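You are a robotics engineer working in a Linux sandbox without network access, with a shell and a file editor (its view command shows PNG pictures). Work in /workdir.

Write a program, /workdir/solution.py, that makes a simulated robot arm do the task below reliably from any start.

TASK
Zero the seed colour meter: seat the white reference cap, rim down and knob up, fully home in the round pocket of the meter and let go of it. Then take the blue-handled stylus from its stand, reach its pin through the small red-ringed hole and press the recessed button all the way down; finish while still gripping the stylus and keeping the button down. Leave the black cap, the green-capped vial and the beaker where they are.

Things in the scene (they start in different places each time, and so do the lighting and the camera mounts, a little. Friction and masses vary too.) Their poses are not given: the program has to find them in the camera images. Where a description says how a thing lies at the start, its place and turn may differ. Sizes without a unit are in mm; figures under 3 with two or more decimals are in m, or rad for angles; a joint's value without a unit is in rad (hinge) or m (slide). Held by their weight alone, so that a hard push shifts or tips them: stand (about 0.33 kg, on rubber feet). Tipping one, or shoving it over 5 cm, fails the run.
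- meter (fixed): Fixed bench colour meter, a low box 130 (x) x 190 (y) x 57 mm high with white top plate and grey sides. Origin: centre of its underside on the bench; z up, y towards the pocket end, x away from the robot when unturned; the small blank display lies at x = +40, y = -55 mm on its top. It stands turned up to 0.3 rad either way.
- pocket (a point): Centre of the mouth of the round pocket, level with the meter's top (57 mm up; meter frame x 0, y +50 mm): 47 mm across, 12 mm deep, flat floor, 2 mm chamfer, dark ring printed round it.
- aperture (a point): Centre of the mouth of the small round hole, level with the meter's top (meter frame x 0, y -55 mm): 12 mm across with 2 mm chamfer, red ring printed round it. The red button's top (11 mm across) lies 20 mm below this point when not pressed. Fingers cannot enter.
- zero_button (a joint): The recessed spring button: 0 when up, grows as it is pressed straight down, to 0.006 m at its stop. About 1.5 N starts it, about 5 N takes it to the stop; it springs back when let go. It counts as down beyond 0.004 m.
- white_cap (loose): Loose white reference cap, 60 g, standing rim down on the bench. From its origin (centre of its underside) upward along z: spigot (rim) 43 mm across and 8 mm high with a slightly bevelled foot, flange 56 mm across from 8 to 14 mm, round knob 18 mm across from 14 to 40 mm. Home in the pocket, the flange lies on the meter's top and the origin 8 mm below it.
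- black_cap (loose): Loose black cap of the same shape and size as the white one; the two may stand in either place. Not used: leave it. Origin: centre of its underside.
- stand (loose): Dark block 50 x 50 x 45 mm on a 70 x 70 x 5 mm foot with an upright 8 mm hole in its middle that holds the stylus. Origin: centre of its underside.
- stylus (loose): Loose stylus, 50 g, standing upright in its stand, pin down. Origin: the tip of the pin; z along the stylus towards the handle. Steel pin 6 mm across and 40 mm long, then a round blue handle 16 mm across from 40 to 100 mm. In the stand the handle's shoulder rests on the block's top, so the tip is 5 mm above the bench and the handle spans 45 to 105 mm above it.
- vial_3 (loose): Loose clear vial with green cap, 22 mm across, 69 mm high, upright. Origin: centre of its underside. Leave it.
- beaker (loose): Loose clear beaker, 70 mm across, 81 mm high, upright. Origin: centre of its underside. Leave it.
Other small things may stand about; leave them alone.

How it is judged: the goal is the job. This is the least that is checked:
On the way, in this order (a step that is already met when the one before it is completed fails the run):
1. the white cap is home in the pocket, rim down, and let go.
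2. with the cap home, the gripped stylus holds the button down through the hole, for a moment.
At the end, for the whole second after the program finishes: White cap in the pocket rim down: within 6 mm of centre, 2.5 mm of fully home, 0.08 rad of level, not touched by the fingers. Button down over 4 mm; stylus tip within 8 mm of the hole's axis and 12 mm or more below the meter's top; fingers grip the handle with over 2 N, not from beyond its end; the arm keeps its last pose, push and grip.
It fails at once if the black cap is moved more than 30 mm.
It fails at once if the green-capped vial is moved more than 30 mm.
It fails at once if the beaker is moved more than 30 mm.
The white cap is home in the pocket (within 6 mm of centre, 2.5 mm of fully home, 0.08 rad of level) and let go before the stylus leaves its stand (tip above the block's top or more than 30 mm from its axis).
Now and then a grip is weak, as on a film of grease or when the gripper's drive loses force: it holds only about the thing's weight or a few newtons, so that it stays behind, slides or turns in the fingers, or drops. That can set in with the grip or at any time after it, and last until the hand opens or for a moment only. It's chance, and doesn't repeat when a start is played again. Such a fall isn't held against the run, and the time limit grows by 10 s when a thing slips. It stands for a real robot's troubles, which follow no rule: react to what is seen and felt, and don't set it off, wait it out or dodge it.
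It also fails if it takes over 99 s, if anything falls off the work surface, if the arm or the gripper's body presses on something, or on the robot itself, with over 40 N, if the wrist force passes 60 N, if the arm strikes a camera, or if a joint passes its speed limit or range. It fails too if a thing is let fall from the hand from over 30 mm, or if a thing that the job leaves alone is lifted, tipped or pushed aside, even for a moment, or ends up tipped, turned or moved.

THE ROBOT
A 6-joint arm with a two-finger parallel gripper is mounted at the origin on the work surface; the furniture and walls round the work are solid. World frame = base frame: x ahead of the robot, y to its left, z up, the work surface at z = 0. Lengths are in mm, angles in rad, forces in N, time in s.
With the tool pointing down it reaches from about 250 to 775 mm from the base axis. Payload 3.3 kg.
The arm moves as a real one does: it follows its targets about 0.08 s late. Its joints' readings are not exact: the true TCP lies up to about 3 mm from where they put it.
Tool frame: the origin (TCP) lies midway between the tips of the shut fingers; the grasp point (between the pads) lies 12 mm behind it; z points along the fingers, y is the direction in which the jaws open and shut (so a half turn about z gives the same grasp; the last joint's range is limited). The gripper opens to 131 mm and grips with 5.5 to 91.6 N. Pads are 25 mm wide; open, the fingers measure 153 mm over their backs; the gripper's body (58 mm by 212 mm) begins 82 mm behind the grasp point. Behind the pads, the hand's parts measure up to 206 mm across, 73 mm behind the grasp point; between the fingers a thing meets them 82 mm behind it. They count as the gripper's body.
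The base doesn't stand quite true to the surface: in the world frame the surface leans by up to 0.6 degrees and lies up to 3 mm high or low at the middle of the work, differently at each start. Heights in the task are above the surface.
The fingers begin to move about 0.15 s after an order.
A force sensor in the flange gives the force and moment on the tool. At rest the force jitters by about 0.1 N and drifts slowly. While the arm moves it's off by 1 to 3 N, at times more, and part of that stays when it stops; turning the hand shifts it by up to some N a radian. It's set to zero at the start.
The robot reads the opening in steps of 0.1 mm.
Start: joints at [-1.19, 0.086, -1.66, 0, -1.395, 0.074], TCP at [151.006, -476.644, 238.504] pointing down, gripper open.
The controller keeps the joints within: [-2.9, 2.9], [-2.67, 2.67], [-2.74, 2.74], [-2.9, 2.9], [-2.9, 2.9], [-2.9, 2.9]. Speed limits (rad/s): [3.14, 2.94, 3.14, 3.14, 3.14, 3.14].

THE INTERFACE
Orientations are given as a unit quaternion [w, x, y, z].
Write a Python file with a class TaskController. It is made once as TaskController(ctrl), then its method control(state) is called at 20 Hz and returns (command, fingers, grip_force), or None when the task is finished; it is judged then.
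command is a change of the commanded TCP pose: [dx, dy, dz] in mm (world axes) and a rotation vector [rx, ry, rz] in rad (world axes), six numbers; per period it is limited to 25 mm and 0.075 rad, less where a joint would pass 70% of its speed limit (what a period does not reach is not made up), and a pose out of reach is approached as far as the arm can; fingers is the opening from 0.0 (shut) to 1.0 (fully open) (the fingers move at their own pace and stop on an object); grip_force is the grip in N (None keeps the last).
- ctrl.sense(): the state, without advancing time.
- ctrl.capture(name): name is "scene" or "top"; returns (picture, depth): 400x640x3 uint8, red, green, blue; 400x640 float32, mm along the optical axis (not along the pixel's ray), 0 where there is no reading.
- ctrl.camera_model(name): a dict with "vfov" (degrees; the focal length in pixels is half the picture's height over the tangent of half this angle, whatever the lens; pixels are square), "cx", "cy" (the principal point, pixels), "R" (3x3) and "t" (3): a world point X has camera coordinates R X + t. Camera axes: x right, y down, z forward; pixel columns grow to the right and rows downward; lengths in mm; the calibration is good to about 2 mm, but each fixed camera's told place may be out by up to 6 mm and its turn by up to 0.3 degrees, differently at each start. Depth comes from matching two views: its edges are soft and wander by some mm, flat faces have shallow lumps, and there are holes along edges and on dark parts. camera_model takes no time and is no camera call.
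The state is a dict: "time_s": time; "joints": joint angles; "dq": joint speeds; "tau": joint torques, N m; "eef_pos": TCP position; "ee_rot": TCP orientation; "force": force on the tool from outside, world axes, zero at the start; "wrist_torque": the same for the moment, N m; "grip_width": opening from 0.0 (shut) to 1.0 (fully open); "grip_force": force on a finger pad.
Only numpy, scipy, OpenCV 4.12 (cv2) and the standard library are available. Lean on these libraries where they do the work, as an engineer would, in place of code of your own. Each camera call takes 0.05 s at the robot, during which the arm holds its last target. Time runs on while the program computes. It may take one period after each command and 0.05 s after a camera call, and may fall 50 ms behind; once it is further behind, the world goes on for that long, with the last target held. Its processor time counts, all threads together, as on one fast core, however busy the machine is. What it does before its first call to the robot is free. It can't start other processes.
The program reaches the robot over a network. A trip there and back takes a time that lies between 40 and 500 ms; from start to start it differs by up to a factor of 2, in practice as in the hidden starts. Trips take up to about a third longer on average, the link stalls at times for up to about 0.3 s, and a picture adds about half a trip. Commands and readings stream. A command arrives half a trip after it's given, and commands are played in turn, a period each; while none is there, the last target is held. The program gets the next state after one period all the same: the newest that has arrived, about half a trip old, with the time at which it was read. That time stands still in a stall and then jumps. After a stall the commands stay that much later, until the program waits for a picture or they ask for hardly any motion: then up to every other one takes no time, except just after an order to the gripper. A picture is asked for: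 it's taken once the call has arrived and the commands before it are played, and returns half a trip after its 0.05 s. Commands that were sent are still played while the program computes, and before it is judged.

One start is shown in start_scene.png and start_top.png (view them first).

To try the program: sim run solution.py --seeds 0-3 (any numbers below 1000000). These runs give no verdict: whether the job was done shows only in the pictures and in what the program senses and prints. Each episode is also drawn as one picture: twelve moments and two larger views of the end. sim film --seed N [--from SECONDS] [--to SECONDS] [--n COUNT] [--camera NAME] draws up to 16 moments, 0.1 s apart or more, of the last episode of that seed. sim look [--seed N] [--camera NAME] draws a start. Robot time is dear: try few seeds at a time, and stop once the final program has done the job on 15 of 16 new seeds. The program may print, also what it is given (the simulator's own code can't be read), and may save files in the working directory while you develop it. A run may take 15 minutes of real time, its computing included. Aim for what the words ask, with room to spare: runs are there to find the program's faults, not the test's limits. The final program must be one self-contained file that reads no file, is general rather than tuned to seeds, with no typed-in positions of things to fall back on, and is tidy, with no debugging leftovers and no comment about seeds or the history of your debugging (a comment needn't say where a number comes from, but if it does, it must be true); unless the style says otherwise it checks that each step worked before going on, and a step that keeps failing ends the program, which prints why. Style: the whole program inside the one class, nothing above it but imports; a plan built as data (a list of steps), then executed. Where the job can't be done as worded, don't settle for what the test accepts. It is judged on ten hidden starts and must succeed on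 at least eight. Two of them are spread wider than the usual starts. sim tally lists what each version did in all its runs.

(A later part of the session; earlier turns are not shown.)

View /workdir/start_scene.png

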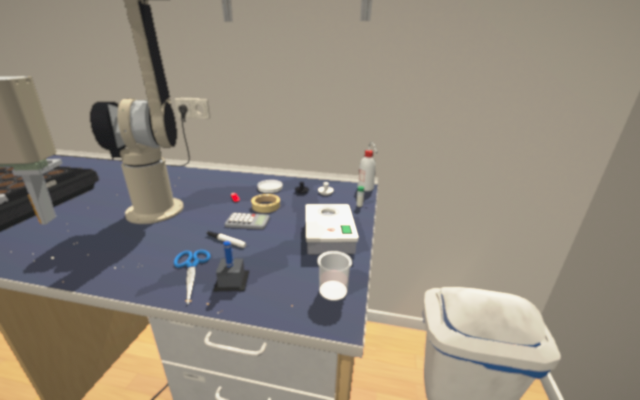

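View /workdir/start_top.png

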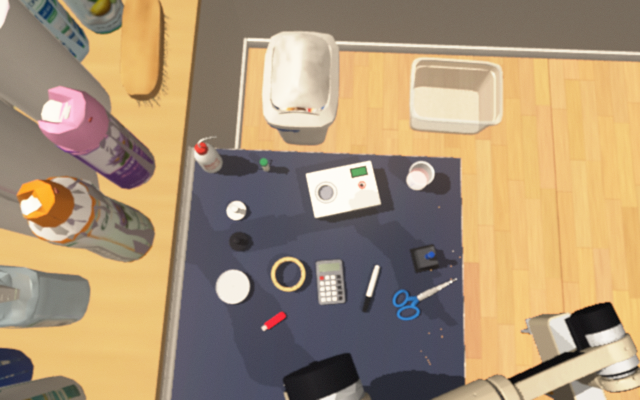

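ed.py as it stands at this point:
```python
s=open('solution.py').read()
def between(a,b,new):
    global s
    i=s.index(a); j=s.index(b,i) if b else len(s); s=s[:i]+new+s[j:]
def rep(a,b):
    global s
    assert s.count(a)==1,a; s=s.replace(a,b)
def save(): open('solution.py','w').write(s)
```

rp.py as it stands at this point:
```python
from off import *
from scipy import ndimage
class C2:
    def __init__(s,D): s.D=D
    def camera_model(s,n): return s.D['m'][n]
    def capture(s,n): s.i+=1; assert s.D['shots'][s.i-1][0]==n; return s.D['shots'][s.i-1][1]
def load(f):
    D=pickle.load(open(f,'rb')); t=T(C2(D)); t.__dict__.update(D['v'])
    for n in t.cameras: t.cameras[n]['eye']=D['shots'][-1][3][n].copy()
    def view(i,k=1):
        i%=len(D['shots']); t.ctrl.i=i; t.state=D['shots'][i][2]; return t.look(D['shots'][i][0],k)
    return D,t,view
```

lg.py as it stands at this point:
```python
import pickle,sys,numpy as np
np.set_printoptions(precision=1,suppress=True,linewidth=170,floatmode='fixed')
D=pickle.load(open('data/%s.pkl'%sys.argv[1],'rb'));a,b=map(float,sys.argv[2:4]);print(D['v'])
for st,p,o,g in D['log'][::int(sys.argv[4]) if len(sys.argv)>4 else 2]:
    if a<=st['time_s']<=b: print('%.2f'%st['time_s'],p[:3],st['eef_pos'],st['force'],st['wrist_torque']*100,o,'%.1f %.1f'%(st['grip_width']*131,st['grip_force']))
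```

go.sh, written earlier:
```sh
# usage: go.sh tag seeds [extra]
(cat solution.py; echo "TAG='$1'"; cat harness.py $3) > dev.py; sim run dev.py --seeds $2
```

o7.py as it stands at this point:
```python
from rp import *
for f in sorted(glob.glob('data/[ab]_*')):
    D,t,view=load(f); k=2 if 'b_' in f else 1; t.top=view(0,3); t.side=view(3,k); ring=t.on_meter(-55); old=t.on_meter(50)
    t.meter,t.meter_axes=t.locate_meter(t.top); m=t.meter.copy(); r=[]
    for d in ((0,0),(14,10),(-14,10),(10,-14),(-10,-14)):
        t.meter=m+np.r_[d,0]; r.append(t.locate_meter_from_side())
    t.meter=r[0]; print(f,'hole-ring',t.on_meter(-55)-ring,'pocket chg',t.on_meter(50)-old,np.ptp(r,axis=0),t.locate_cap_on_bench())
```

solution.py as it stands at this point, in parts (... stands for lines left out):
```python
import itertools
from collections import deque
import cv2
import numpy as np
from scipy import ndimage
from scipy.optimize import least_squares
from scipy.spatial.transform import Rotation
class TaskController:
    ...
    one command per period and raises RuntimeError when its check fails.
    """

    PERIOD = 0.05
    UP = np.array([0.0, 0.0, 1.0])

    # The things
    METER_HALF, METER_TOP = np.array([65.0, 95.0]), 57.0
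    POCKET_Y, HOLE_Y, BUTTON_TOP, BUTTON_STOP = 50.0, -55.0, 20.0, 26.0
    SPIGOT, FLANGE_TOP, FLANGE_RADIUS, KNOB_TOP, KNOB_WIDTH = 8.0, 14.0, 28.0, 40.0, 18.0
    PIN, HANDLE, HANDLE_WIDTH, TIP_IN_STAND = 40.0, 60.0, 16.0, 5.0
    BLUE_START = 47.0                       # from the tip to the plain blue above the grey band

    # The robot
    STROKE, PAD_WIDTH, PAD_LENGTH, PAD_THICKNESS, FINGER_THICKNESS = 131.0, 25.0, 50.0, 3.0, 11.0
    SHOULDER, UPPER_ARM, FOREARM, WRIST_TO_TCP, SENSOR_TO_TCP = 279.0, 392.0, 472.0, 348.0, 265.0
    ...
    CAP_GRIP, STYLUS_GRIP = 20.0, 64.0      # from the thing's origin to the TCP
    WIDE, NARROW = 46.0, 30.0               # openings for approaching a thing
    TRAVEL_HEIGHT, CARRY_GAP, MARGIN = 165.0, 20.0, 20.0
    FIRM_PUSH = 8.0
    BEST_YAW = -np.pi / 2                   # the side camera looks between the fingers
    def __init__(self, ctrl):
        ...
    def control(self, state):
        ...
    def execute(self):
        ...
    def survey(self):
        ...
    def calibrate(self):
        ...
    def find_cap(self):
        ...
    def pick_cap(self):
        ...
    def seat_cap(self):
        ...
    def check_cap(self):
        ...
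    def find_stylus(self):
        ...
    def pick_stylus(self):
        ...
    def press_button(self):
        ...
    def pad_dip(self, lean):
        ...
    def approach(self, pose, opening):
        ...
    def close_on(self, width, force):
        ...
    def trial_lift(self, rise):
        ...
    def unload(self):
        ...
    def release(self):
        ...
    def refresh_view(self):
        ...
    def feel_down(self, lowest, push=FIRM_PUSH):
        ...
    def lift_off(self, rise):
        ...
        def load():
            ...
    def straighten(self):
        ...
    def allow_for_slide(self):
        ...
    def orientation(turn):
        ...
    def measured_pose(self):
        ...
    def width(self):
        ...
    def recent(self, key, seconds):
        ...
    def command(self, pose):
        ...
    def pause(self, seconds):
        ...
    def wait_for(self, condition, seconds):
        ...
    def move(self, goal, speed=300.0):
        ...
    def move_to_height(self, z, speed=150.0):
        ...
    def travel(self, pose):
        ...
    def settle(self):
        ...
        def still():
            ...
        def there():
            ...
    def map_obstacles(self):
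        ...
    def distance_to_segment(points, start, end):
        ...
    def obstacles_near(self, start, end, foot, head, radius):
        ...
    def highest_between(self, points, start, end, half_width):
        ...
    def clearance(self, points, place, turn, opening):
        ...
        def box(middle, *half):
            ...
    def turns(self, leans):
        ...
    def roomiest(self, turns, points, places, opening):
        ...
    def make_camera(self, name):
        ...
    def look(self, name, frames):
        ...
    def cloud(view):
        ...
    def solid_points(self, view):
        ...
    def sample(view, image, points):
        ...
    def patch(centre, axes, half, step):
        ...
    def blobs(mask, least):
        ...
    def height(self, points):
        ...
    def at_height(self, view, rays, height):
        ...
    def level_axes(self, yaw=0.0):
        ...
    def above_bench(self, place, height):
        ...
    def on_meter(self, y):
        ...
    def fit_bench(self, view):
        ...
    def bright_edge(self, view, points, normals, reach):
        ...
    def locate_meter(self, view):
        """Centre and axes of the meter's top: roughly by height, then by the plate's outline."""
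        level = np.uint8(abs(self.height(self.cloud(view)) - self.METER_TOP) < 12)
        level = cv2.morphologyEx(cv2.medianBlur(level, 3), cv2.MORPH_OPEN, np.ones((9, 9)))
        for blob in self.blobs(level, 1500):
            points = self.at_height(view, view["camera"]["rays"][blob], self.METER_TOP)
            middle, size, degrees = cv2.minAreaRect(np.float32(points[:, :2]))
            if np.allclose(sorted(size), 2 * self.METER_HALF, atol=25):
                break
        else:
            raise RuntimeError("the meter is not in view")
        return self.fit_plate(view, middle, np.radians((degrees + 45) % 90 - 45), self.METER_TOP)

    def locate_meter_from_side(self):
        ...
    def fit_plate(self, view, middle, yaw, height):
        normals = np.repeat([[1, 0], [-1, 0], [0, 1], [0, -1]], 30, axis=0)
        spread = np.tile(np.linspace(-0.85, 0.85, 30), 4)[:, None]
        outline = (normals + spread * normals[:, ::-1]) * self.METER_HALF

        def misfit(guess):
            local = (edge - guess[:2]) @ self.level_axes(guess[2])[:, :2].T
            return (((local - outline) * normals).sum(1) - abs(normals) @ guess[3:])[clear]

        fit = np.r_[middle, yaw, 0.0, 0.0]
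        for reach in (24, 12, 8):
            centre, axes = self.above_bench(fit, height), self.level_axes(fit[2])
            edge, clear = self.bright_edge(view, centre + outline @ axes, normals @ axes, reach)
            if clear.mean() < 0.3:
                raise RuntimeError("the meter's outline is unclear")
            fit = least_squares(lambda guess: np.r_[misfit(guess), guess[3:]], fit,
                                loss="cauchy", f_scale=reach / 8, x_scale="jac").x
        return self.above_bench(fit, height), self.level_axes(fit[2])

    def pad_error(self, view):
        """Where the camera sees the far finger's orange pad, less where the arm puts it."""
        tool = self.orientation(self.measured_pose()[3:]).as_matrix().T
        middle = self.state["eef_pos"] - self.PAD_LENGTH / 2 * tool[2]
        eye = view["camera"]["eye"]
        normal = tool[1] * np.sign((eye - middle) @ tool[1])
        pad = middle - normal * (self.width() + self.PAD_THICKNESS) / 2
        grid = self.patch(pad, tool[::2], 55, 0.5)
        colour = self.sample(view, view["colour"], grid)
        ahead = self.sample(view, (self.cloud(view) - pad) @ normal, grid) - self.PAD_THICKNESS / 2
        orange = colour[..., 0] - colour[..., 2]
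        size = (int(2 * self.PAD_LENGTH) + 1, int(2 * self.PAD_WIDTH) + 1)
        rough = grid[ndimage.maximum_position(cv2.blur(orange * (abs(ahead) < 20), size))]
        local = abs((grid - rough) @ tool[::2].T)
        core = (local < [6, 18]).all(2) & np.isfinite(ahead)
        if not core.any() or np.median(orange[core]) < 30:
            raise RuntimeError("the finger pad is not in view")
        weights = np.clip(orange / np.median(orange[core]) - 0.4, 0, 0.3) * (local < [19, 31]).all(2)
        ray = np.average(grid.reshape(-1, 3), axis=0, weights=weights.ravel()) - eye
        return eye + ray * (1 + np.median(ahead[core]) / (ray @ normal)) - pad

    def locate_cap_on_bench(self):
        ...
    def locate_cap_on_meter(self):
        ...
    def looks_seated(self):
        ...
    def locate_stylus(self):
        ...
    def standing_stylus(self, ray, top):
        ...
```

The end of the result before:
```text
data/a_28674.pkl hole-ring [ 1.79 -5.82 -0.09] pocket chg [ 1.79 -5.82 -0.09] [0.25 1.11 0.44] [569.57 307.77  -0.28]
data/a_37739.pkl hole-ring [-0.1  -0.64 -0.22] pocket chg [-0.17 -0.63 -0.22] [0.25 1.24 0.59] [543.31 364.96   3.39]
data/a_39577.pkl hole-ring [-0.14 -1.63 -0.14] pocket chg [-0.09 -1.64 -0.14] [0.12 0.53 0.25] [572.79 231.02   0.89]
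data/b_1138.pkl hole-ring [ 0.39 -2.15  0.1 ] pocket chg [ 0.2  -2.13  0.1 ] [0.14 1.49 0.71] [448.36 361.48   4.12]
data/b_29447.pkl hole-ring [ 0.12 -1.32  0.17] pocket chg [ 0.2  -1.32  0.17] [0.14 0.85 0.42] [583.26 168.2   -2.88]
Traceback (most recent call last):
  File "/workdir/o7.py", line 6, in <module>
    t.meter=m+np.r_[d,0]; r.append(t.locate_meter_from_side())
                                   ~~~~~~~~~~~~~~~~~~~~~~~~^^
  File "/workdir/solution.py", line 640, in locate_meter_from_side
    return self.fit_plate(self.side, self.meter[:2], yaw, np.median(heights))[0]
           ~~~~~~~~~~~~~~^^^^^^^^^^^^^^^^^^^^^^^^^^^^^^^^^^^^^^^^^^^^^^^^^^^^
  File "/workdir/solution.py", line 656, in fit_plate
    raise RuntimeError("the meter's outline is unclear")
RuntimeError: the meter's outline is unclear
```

```bash
cd /workdir; python3 - <<'E'
from ed import *
between("        return self.fit_plate(view, middle","    def pad_error",'''        normals = np.repeat([[1, 0], [-1, 0], [0, 1], [0, -1]], 30, axis=0)
        spread = np.tile(np.linspace(-0.85, 0.85, 30), 4)[:, None]
        outline = (normals + spread * normals[:, ::-1]) * self.METER_HALF

        def misfit(guess):
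            local = (edge - guess[:2]) @ self.level_axes(guess[2])[:, :2].T
            return ((local - outline) * normals).sum(1)[clear] - guess[3]

        fit = np.r_[middle, np.radians((degrees + 45) % 90 - 45), 0.0]
        for reach in (12, 8):
            centre, axes = self.above_bench(fit, self.METER_TOP), self.level_axes(fit[2])
            edge, clear = self.bright_edge(view, centre + outline @ axes, normals @ axes, reach)
            if clear.mean() < 0.5:
                raise RuntimeError("the meter's outline is unclear")
            fit = least_squares(misfit, fit, loss="cauchy", x_scale="jac").x
        return self.above_bench(fit, self.METER_TOP), self.level_axes(fit[2])

    def locate_meter_from_side(self):
        """The same centre for the side camera: top and near face by depth, long edges by colour."""
        centre, (across, along) = self.meter.copy(), self.meter_axes
        points = self.solid_points(self.side)
        sides = np.repeat([1.0, -1.0], 40)
        outline = np.c_[sides, np.tile(np.linspace(-0.8, 0.8, 40), 2)] * self.METER_HALF
        for reach in (22, 8):
            x, y = self.meter_axes @ (points - centre).T
            z, y = self.height(points) - self.height(centre), y + self.METER_HALF[1]
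            top = z[(abs(x) < 45) & (abs(y - 80) < 30) & (abs(z) < reach)]
            face = y[(abs(x) < 48) & (abs(z + 26) < 12) & (abs(y) < reach)]
            if min(len(top), len(face)) < 15:
                raise RuntimeError("the meter is hidden from the side camera")
            centre += np.median(top) * self.UP + np.median(face) * along
            edge, clear = self.bright_edge(
                self.side, centre + outline @ self.meter_axes, np.outer(sides, across), reach)
            edges = [(edge - centre[:2])[clear & (sides == side)] @ across[:2] for side in (1, -1)]
            if min(map(len, edges)) < 5:
                raise RuntimeError("the meter's edges are unclear to the side camera")
            centre += np.mean([np.median(offsets) for offsets in edges]) * across
        return centre

''')
save()
E
sed -i "s/t.on_meter(-55)-ring,/t.meter_axes@(t.on_meter(-55)-ring),/" o7.py; python3 o7.py; wc solution.py
```

```text
data/a_28674.pkl hole-ring [0.18 3.89] pocket chg [-0.87  3.8  -0.11] [0.11 0.03 0.  ] [569.57 307.77  -0.28]
data/a_37739.pkl hole-ring [0.02 6.16] pocket chg [ 1.76  5.91 -0.19] [0.1  0.04 0.03] [543.31 364.96   3.39]
data/a_39577.pkl hole-ring [0.39 6.65] pocket chg [2.03 6.34 0.07] [0.04 0.01 0.  ] [572.79 231.02   0.89]
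data/b_1138.pkl hole-ring [0.51 5.5 ] pocket chg [0.83 5.46 0.1 ] [0.07 0.05 0.  ] [448.36 361.48   4.12]
data/b_29447.pkl hole-ring [0.03 5.55] pocket chg [-0.16  5.55  0.31] [0.12 0.02 0.04] [583.26 168.2   -2.88]
data/b_39485.pkl hole-ring [-0.78  7.62] pocket chg [-2.87  8.12 -0.03] [0.13 0.02 0.  ] [473.71 166.85  -0.98]
data/b_52885.pkl hole-ring [-0.75  4.97] pocket chg [0.49 5.01 0.04] [0.15 0.04 0.02] [660.62 238.98   2.26]
data/b_63588.pkl hole-ring [-0.27  6.47] pocket chg [-1.46  6.32  0.05] [0.1  0.11 0.02] [427.16 285.7    1.37]
data/b_7978.pkl hole-ring [-0.17  7.54] pocket chg [1.04 7.47 0.35] [0.11 0.08 0.02] [481.59 205.18   3.07]
  790  4524 41124 solution.py
```

```bash
cd /workdir; grep -n "    def " solution.py | awk '{print $3}' | cut -d'(' -f1 | sort | uniq -d; cat > o8.py <<'E'
from rp import *
for f in sorted(glob.glob('data/[ab]_*')):
    D,t,view=load(f); k=2 if 'b_' in f else 1; t.top=view(0,3); t.side=view(3,k); ring=t.on_meter(-55)
    _,t.meter_axes=t.locate_meter(t.top); t.meter=ring+55*t.meter_axes[1]
    P=t.solid_points(t.side); x,y=t.meter_axes@(P-t.meter).T; z=t.height(P)
    md=lambda a:np.median(a) if len(a) else 0
    e,ok=t.bright_edge(t.side,t.meter+np.c_[np.linspace(-50,50,30),np.full(30,95)]@t.meter_axes,np.tile(t.meter_axes[1],(30,1)),10)
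    print(np.array([md(y[(abs(x)<45)&(abs(y+95)<15)&(abs(z-h)<3)]) for h in range(10,56,7)]),np.array([md(x[(abs(y)<70)&(abs(x-65)<15)&(abs(z-h)<3)]) for h in range(17,50,10)]),'far',np.median((e-t.meter[:2])[ok]@t.meter_axes[1,:2]))
E
python3 o8.py
```

```text
[-90.12 -91.06 -90.91 -91.01 -91.42 -93.67 -94.48] [0 0 0 0] far 94.75000000000001
[-87.8  -88.54 -88.42 -88.79 -89.07 -91.4  -92.12] [60.89 61.07 61.87 63.91] far 98.5
[-87.59 -87.94 -88.12 -88.13 -88.4  -90.47 -90.87] [61.35 61.07 61.61 63.13] far 97.125
[-88.37 -89.37 -89.38 -89.34 -89.79 -91.32 -91.72] [0 0 0 0] far 99.00000000000001
[-89.06 -89.8  -89.58 -89.42 -89.19 -90.74 -91.86] [0 0 0 0] far 97.5
[-87.08 -87.06 -87.12 -87.44 -87.69 -89.66 -90.74] [61.36 61.54 62.15 63.95] far 100.99999999999999
[-88.86 -89.32 -89.62 -90.02 -90.1  -91.37 -92.41] [61.16 61.22 61.96 64.1 ] far 96.74999999999999
[-87.66 -88.5  -88.64 -88.42 -88.42 -90.21 -90.45] [0 0 0 0] far 96.875
[-87.32 -87.37 -87.62 -87.19 -87.23 -89.32 -89.84] [60.21 60.14  0.   62.78] far 102.125
```

```bash
cd /workdir; python3 - <<'E'
from ed import *
rep("            z, y = self.height(points) - self.height(centre), y + self.METER_HALF[1]\n","            y += self.METER_HALF[1] - self.PLATE_OVERHANG\n            z = self.height(points) - self.height(centre)\n")
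rep("METER_HALF, METER_TOP = np.array([65.0, 95.0]), 57.0","METER_HALF, METER_TOP, PLATE_OVERHANG = np.array([65.0, 95.0]), 57.0, 4.0")
save()
E
cat > inj1.py <<'E'
_B2=TaskController
class TaskController(_B2):
    n=0
    def seat_cap(s):
        s.hold=s.hold+[4,-4.5,0]; yield from super().seat_cap()
    def press_button(s):
        s.n+=1
        if s.n==1: yield from s.move(s.pose+[0,0,0,0,.2])
        yield from super().press_button()
        if s.n==1: raise RuntimeError('INJECTED give way')
E
cat > inj2.py <<'E'
_B2=TaskController
class TaskController(_B2):
    done=()
    def control(s,st):
        r=super().control(st)
        w=s.held_width
        if r and w and w not in s.done and np.linalg.norm((s.pose[:3]-s.on_meter(50 if w>17 else -55))[:2])<(CAPD if w>17 else STYD) and s.pose[2]>(95 if w>17 else 135):
            s.done+=(w,); s.k=8; print('   INJECT drop',w)
        if r and getattr(s,'k',0)>0: s.k-=1; return r[0],.18,r[2]
        return r
E
sh go.sh c 8-9 inj1.py; (echo "CAPD,STYD=130,170"; cat inj2.py) > i.py; sh go.sh d 0-2 i.py
```

```text
seed 8: ran (49.06 s, 0.15 s of it while the program computed)
  peaks (forces smoothed over 0.04 s; joint_speed as a share of its limit): {'wrist_N': 16.28, 'joint_speed': 0.57}
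  printed:
      1.8 s  survey: done
      5.2 s  calibrate: done
      5.2 s  find cap: done
     11.4 s  pick cap: done
       feel True above lowest 11.9 side [0. 0.] F [-3.3  0.2 16.5] pose [535.36, 148.26, 76.83, -1.57, 0.0]
       feel True above lowest 11.5 side [0. 0.] F [-2.8  1.4 13.2] pose [531.77, 150.03, 77.07, -1.57, 0.0]
       feel True above lowest 4.2 side [0. 0.] F [-2.7 -0.8 16.9] pose [528.68, 152.57, 69.86, -1.57, 0.0]
     38.4 s  seat cap: done
     41.6 s  check cap: the white cap is not standing in view
     41.6 s  pick cap: the white cap has not been found
     41.6 s  find cap: the white cap is not standing in view
     41.6 s  find cap: the white cap is not standing in view
     41.6 s  find cap: the white cap is not standing in view
    Giving up: 'find cap' keeps failing (the white cap is not standing in view).
    data/c_63588.pkl
seed 9: ran (95.36 s, 0.17 s of it while the program computed)
  peaks (forces smoothed over 0.04 s; joint_speed as a share of its limit): {'wrist_N': 25.57, 'joint_speed': 0.54}
  printed:
      2.0 s  survey: done
      4.5 s  calibrate: done
      4.5 s  find cap: done
     11.3 s  pick cap: done
       feel True above lowest 11.3 side [0. 0.] F [-4.5  1.4 18.3] pose [491.48, 44.31, 74.65, -1.57, 0.2]
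       feel True above lowest 3.7 side [-0.5  1. ] F [-7.   0.7 25.9] pose [488.23, 48.19, 66.72, -1.57, 0.2]
     26.1 s  seat cap: done
       seat [ 0.5 -1.8 -8. ] [6.3 6.9 6. ]
     28.9 s  check cap: done
     28.9 s  find stylus: done
     36.7 s  pick stylus: done
       slide 1.0 38 85.96224
       feel True above lowest 31.4 side [0. 0.] F [-1.3 -1.  11.9] pose [504.63, -54.78, 114.31, -1.57, 0.2]
       slide 0.0 53 89.760414
       slide 0.0 39 91.5
       feel True above lowest 31.8 side [0. 0.] F [-2.2 -1.2 14.9] pose [504.63, -56.19, 114.62, -1.57, 0.12]
       slide 1.0 41 85.63802
       slide 0.0 52 92.01172
       feel True above lowest 5.8 side [0. 0.] F [-4.  -1.6 19.4] pose [504.63, -62.19, 88.86, -1.57, 0.12]
       slide 1.0 54 90.95052
    Holding the button at its stop with 19.3 N, tip 28 mm deep.
     67.4 s  press button: INJECTED give way
     71.0 s  find stylus: done
     79.3 s  pick stylus: done
       slide 0.0 40 96.791664
       feel True above lowest 6.7 side [0. 0.] F [-2.1 -0.7 13.4] pose [504.57, -54.68, 90.55, -1.57, 0.0]
       slide 2.0 42 88.95052
    Holding the button at its stop with 13.5 N, tip 27 mm deep.
     93.8 s  press button: done
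    data/c_1017.pkl
seed 8 drawn, picture: /workdir/pics/film_17_8.png
seed 9 drawn, picture: /workdir/pics/film_17_9.png
2 run
seed 0: ran (72.26 s, 0.26 s of it while the program computed)
  peaks (forces smoothed over 0.04 s; joint_speed as a share of its limit): {'wrist_N': 23.66, 'joint_speed': 0.56}
  printed:
      1.5 s  survey: done
      4.0 s  calibrate: done
      4.0 s  find cap: done
     11.0 s  pick cap: done
       INJECT drop 18.0
     12.8 s  seat cap: it slipped out of the fingers
     16.6 s  find cap: done
     24.5 s  pick cap: done
       feel True above lowest 3.8 side [0. 0.] F [-4.4 -0.5 21.2] pose [537.15, 39.7, 68.81, -1.57, 0.0]
     32.7 s  seat cap: done
       seat [ 2.7  0.4 -8. ] [5.6 5.6 7.6]
     35.6 s  check cap: done
     35.6 s  find stylus: done
     42.6 s  pick stylus: done
       INJECT drop 16.0
     44.0 s  press button: it slipped out of the fingers
     46.9 s  find stylus: done
       feel True above lowest 3.5 side [0. 0.] F [-4.6  6.4 22.9] pose [458.65, -132.79, 1.59, -1.68, -0.2]
     61.3 s  pick stylus: done
       feel True above lowest 10.2 side [0. 0.] F [-2.7  0.3 21.4] pose [507.15, -54.93, 96.27, -1.57, 1.37]
    Holding the button at its stop with 21.6 N, tip 24 mm deep.
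     70.8 s  press button: done
    data/d_37739.pkl
seed 1: stopped at 53.66 s: the program stopped with an error, or used up its computing time (53.66 s, 0.11 s of it while the program computed)
  peaks (forces smoothed over 0.04 s; joint_speed as a share of its limit): {'wrist_N': 16.63, 'joint_speed': 0.51}
  printed:
    Traceback (most recent call last):
      File "/workdir/dev.py", line 824, in control
        r=super().control(st)
      File "/workdir/dev.py", line 814, in control
        if r is None or np.linalg.norm(st['force'])>35: s._save()
                                                        ~~~~~~~^^
      File "/workdir/dev.py", line 808, in _save
        _pk.dump(dict(m=m,log=s._log,shots=s._shots,v={k:getattr(s,k,None) for k in('meter','meter_axes','bench','cap','tip','hold')}),open(s._fn,'wb'))
        ~~~~~~~~^^^^^^^^^^^^^^^^^^^^^^^^^^^^^^^^^^^^^^^^^^^^^^^^^^^^^^^^^^^^^^^^^^^^^^^^^^^^^^^^^^^^^^^^^^^^^^^^^^^^^^^^^^^^^^^^^^^^^^^^^^^^^^^^^^^^^^^^
    OSError: [Errno 27] File too large
      1.5 s  survey: done
      4.2 s  calibrate: done
      4.2 s  find cap: done
     10.5 s  pick cap: done
       INJECT drop 18.0
     11.9 s  seat cap: it slipped out of the fingers
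     15.9 s  find cap: done
     23.6 s  pick cap: done
       feel True above lowest 4.2 side [0. 0.] F [-3.3 -0.3 16.7] pose [542.78, 79.32, 67.4, -1.57, 0.0]
     31.8 s  seat cap: done
       seat [ 0.1 -1.4 -7.5] [7.1 6.7 7.7]
     34.8 s  check cap: done
     34.8 s  find stylus: done
     42.1 s  pick stylus: done
       INJECT drop 16.0
     43.2 s  press button: it slipped out of the fingers
     46.4 s  find stylus: done
     46.4 s  pick stylus: there is no room for the hand
     46.4 s  find stylus: done
     46.4 s  pick stylus: there is no room for the hand
     46.4 s  find stylus: done
     46.4 s  pick stylus: there is no room for the hand
     46.4 s  find stylus: done
     46.4 s  pick stylus: there is no room for the hand
    Giving up: 'pick stylus' keeps failing (there is no room for the hand).
    data/d_28674.pkl
seed 2: ran (75.32 s, 0.07 s of it while the program computed)
  peaks (forces smoothed over 0.04 s; joint_speed as a share of its limit): {'wrist_N': 13.69, 'joint_speed': 0.54}
  printed:
      1.8 s  survey: done
      4.5 s  calibrate: done
      4.5 s  find cap: done
     10.8 s  pick cap: done
       INJECT drop 18.0
     11.9 s  seat cap: it slipped out of the fingers
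     16.0 s  find cap: done
     24.4 s  pick cap: done
       feel True above lowest 4.1 side [0. 0.] F [-3.4  0.2 13.1] pose [546.81, 70.24, 67.76, -1.57, 0.0]
     35.5 s  seat cap: done
       seat [-0.6 -0.7 -8. ] [4.5 5.3 5.4]
     38.5 s  check cap: done
     38.5 s  find stylus: done
       INJECT drop 16.0
     46.7 s  pick stylus: done
     47.3 s  press button: it slipped out of the fingers
     50.3 s  find stylus: done
     58.5 s  pick stylus: done
       slide 1.0 41 107.38672
       feel True above lowest 6.9 side [0. 0.] F [-2.3  0.4 14.3] pose [521.27, -31.61, 92.22, -1.57, 0.0]
       slide 1.0 40 119.6875
    Holding the button at its stop with 14.2 N, tip 27 mm deep.
     73.8 s  press button: done
    data/d_39577.pkl
seed 0 drawn, picture: /workdir/pics/film_20_0.png
seed 1 drawn, picture: /workdir/pics/film_20_1.png
seed 2 drawn, picture: /workdir/pics/film_20_2.png
3 run
```

```bash
cd /workdir; cat > o9.py <<'E'
from rp import *
D,t,view=load('data/c_63588.pkl'); print([s[0][0] for s in D['shots']]); t.top=view(7,2); t.side=view(9,2); r=[]
for v in (t.top,t.side):
    p=(t.on_meter(50)-v['camera']['eye'])@v['camera']['matrix'].T; u,w=(p[:2]/p[2]).round().astype(int); sl=np.s_[w-22:w+23,u-22:u+23]
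    h=t.height(t.cloud(v))[sl]-57; print(np.nan_to_num(h[8:26,15:30],nan=-99).round().astype(int))
    r+=[v['colour'][sl][...,::-1].astype('u1'),cv2.applyColorMap(np.clip(np.nan_to_num(h*5+50),0,255).astype('u1'),cv2.COLORMAP_TURBO)]
cv2.imwrite('pics/c.png',cv2.resize(np.hstack(r),None,fx=8,fy=8,interpolation=0))
E
python3 o9.py; python3 lg.py d_37739 50 56 3 | cut -c1-140
```

View /workdir/pics/film_20_0.png

View /workdir/pics/film_20_1.png

```text
['t', 't', 't', 's', 's', 's', 's', 't', 't', 's', 's', 't', 't', 's', 's', 't', 't', 's', 's', 't', 't', 's', 's']
[[-3  1 -1  2 -2  4 -1 -3 -2  1  2  3  1 -2  0]
 [ 3  6  3  1  1 -2  2  3 -1  1  2 -3  2  0  0]
 [ 1  4  6  4  3  1  2 -2  0 -2  1  4 -3  0  2]
 [ 3  6  1  3  4  5  5  5  2 -1  3  3 -1  2  1]
 [ 2  4  4  1  3  3  5  4  4  4 -1  0  0 -2  2]
 [ 2 -1  7  5  5  3  7  3  6  5  3  3  2  4  1]
 [ 3  4  3  5  8  4  7  4 10  4  6  5  5  4  2]
 [ 0  6  5  7  5  7 11  7 12  7  6  4  3  5  4]
 [ 4  4  8  7 10  8 11  9 10  5  4  2  4  8  7]
 [ 5  5  8  7  7  9 19 13 13 11  6  6 -3  7  3]
 [ 5  7  7  7 10 13 21 19 23 12 12  9  3  5  1]
 [ 3  7  8 10 14 22 26 28 24 18 16  8 11  8  8]
 [ 5  6  5  8 17 23 27 29 29 23 15 11  4  6  7]
 [ 7  9  6  9 17 28 26 36 30 26 17  8  5  3  7]
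 [ 6  7  9 10 15 21 28 32 29 28 19  4 10  1  5]
 [ 7  3  2  7 11 23 27 28 22 17 11 10  6  5  3]
 [ 7  8 -1 12  8 14 25 24 19 15  5  6  6  7  5]
 [ 4  4  6  5  9  8 12 11  9 10  8  5  5 -3  7]]
[[-58 -57 -54 -55 -55 -56 -54 -55 -56 -55 -54 -55 -54 -54 -55]
 [-59 -58 -59 -58 -57 -58 -57 -57 -57 -57 -56 -58 -56 -56 -56]
 [-61 -59 -60 -59 -58 -60 -60 -59 -59 -59 -59 -58 -59 -60 -58]
 [-60 -59 -60 -60 -60 -61 -61 -59 -61 -60 -59 -59 -60 -59 -59]
 [-61 -60 -60 -60 -57 -52 -51 -48 -47 -50 -57 -59 -59 -60 -59]
 [-60 -60 -61 -58 -46 -18  -6   2   3 -99 -49 -59 -58 -59 -58]
 [-60 -61 -60 -52 -99  13  21  22  19 -99 -44 -58 -59 -59 -58]
 [-61 -61 -61 -49 -99  20  27  26  22 -99 -44 -58 -59 -57 -59]
 [-56 -57 -54 -43  -2  19  23  23  19 -99 -99 -49 -50 -48 -46]
 [-30 -32 -32 -15   6  18  20  21  17   3 -18 -16 -13 -11 -12]
 [ -6  -5  -4  -1   7  15  16  16  15   8   0  -2  -3  -4  -5]
 [  1   3   4   4   8  12  13  13  12   9   3   3   1   1  -2]
 [  5   5   4   5   6   9  10  10   9   7   4   4   4   2   2]
 [  6   5   5   4   5   5   6   6   5   5   5   4   4   4   3]
 [  5   6   4   5   5   5   6   6   3   6   4   5   4   5   2]
 [  3   3   4   5   5   4   6   6   5   5   5   4   3   2   1]
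 [  0   2   2   1   3   2   3   4   4   3   2   3   1   0   0]
 [  0   0   1   2   0   1   1   0   2   1   1  -1   1   0   0]]
{'meter': array([522.7,  -8.2,  58.7]), 'meter_axes': array([[ 1.0, -0.3, -0.0],
       [ 0.3,  1.0,  0.0]]), 'bench': array([-0.0,  0.0,  2.2]), 'cap': array([539.9,  40.1,  50.9]), 'tip': array([ 451.8, -196.4,    8.6])
50.06 [ 440.5 -153.1  169.3] [ 368.1 -231.7  188.3] [ 2.3  0.9 -0.5] [17.3 -2.3  0.7] 30.0 29.9 0.0
50.22 [ 455.7 -136.1  165.7] [ 405.8 -187.1  176.8] [ 1.7  1.1 -1.2] [27.4 -7.6  0.8] 30.0 29.9 0.0
50.38 [ 458.6 -132.8  164.5] [ 438.0 -152.8  169.1] [ 3.2 -0.4 -1.4] [ 28.6 -11.1   0.6] 30.0 29.9 0.0
50.52 [ 458.6 -132.8  157.5] [ 454.5 -136.0  165.1] [ 1.2 -0.2 -2.2] [ 32.6 -13.9   1.8] 30.0 29.9 0.0
50.67 [ 458.6 -132.8  142.8] [ 458.4 -132.3  164.3] [ 1.0 -0.3 -1.1] [23.9 -2.4 -1.2] 30.0 29.9 0.0
50.73 [ 458.6 -132.8  122.1] [ 458.4 -132.7  164.4] [ 1.4 -0.8 -0.2] [24.1 -5.9  1.4] 30.0 29.9 0.0
50.98 [ 458.6 -132.8   97.7] [ 458.3 -133.0  149.7] [ 1.1 -0.3 -2.3] [26.7 -4.2 -0.1] 30.0 29.9 0.0
51.12 [ 458.6 -132.8   72.4] [ 459.8 -133.3  137.6] [ 1.7 -1.0  0.1] [21.0 -9.0  0.6] 30.0 29.9 0.0
51.28 [ 458.6 -132.8   48.9] [ 458.6 -133.1  112.5] [ 1.8 -0.6  0.3] [24.8 -6.8 -0.0] 30.0 29.9 0.0
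51.41 [ 458.6 -132.8   30.0] [ 458.5 -133.0   91.5] [ 1.4 -0.6 -0.8] [24.6 -5.9  0.4] 30.0 29.9 0.0
51.58 [ 458.6 -132.8   17.7] [ 458.3 -132.9   63.5] [ 2.2 -0.4 -1.6] [24.6 -6.8  1.1] 30.0 29.9 0.0
51.71 [ 458.6 -132.8   13.5] [ 458.0 -132.8   43.4] [ 1.6 -1.0 -0.6] [24.3 -6.4  1.7] 30.0 29.9 0.0
51.88 [ 458.6 -132.8   13.5] [ 458.1 -132.7   23.7] [ 0.9 -0.9 -1.5] [24.2 -5.4 -0.4] 30.0 29.9 0.0
52.03 [ 458.6 -132.8   13.5] [ 458.3 -132.7   14.9] [ 1.6 -0.8 -1.2] [24.5 -7.0  1.0] 30.0 29.9 0.0
52.17 [ 458.6 -132.8   13.5] [ 458.5 -132.7   13.6] [ 1.5 -0.9 -1.1] [24.2 -5.6  1.1] 30.0 29.9 0.0
52.33 [ 458.6 -132.8   12.9] [ 458.6 -132.7   13.6] [ 1.4 -0.9 -1.0] [24.1 -6.3  1.0] 30.0 29.9 0.0
52.48 [ 458.6 -132.8   12.0] [ 458.6 -132.7   13.6] [ 1.4 -0.9 -0.9] [23.6 -5.6  1.4] 30.0 29.9 0.0
52.62 [ 458.6 -132.8   11.3] [ 459.1 -132.7   13.6] [ 1.6 -0.9 -1.1] [25.4 -6.6  1.7] 30.0 29.9 0.0
52.77 [ 458.6 -132.8   11.1] [ 459.6 -132.8   13.4] [ 1.8 -0.7 -1.2] [24.5 -5.6  1.7] 30.0 29.9 0.0
52.92 [ 458.6 -132.8   10.2] [ 459.0 -132.7   12.1] [ 1.8 -1.2 -0.7] [22.9 -7.3  0.0] 30.0 29.9 0.0
53.07 [ 458.6 -132.8    9.4] [ 458.8 -132.7   11.7] [ 1.6 -0.6 -0.6] [23.4 -5.2  1.0] 30.0 29.9 0.0
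53.23 [ 458.6 -132.8    8.5] [ 459.0 -132.7   10.7] [ 2.0 -0.8 -0.7] [25.1 -7.7  0.9] 30.0 29.9 0.0
53.38 [ 458.6 -132.8    7.6] [ 458.6 -132.8    9.7] [ 1.4 -0.5 -0.7] [23.0 -5.1  0.8] 30.0 29.9 0.0
53.52 [ 458.6 -132.8    6.7] [ 458.7 -133.0    9.0] [ 1.7 -0.9 -0.4] [23.9 -7.4  1.6] 30.0 29.9 0.0
53.68 [ 458.6 -132.8    5.8] [ 458.7 -133.0    8.1] [ 1.7 -0.9 -0.7] [23.7 -6.1  0.2] 30.0 29.9 0.0
53.83 [ 458.6 -132.8    4.9] [ 458.7 -133.0    7.3] [ 1.3 -1.3 -0.9] [22.9 -5.0  1.0] 30.0 29.9 0.0
53.98 [ 458.6 -132.8    4.0] [ 458.7 -133.0    6.4] [ 1.7 -1.3 -0.8] [23.3 -7.6  1.9] 30.0 29.9 0.0
54.12 [ 458.6 -132.8    3.1] [ 458.7 -133.0    5.5] [ 1.8 -1.2 -0.2] [23.1 -7.4  0.9] 30.0 29.9 0.0
54.28 [ 458.6 -132.8    2.3] [ 458.7 -133.0    4.5] [ 1.9 -0.9 -0.1] [23.0 -6.6 -0.2] 30.0 29.9 0.0
54.42 [ 458.6 -132.8    1.4] [ 458.7 -133.0    3.7] [ 1.8 -0.5 -0.1] [23.9 -6.6  1.2] 30.0 29.9 0.0
54.58 [ 458.6 -132.8    1.6] [ 458.7 -133.1    3.2] [-0.6  2.0 10.6] [46.0 41.4 -6.7] 30.0 29.9 5.3
54.73 [ 458.6 -132.8    1.6] [ 458.8 -133.1    3.0] [-3.0  5.4 20.6] [ 79.6  97.8 -15.6] 30.0 29.9 10.5
54.87 [ 458.6 -132.8    1.6] [ 458.8 -133.1    3.0] [-3.1  5.8 21.8] [ 87.7 103.3 -16.2] 30.0 29.9 11.1
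55.02 [ 458.6 -132.8    1.6] [ 458.8 -133.1    3.0] [-3.3  5.7 22.0] [ 85.8 102.6 -17.1] 30.0 29.9 11.1
55.18 [ 458.6 -132.8    3.4] [ 458.8 -133.1    3.0] [-3.1  5.7 21.6] [ 87.1 104.2 -17.1] 30.0 29.9 11.1
55.33 [ 458.6 -132.8    4.0] [ 458.8 -133.1    3.0] [-3.3  5.7 21.8] [ 86.9 103.4 -17.2] 30.0 29.9 11.1
55.48 [ 458.6 -132.8    4.0] [ 458.8 -133.1    3.0] [-3.1  6.0 21.9] [ 89.0 102.1 -16.1] 30.0 29.9 11.1
55.62 [ 458.6 -132.8    4.0] [ 458.8 -133.1    3.0] [-3.0  5.5 21.8] [ 86.3 102.4 -17.2] 30.0 29.9 11.1
55.78 [ 458.6 -132.8    4.0] [ 458.8 -133.1    3.0] [-3.0  5.7 21.7] [ 86.3 101.2 -16.1] 26.0 29.9 11.1
55.92 [ 458.6 -132.8    4.0] [ 458.8 -133.1    3.0] [-3.2  5.8 21.7] [ 87.5 103.3 -16.3] 20.0 29.9 11.1
```

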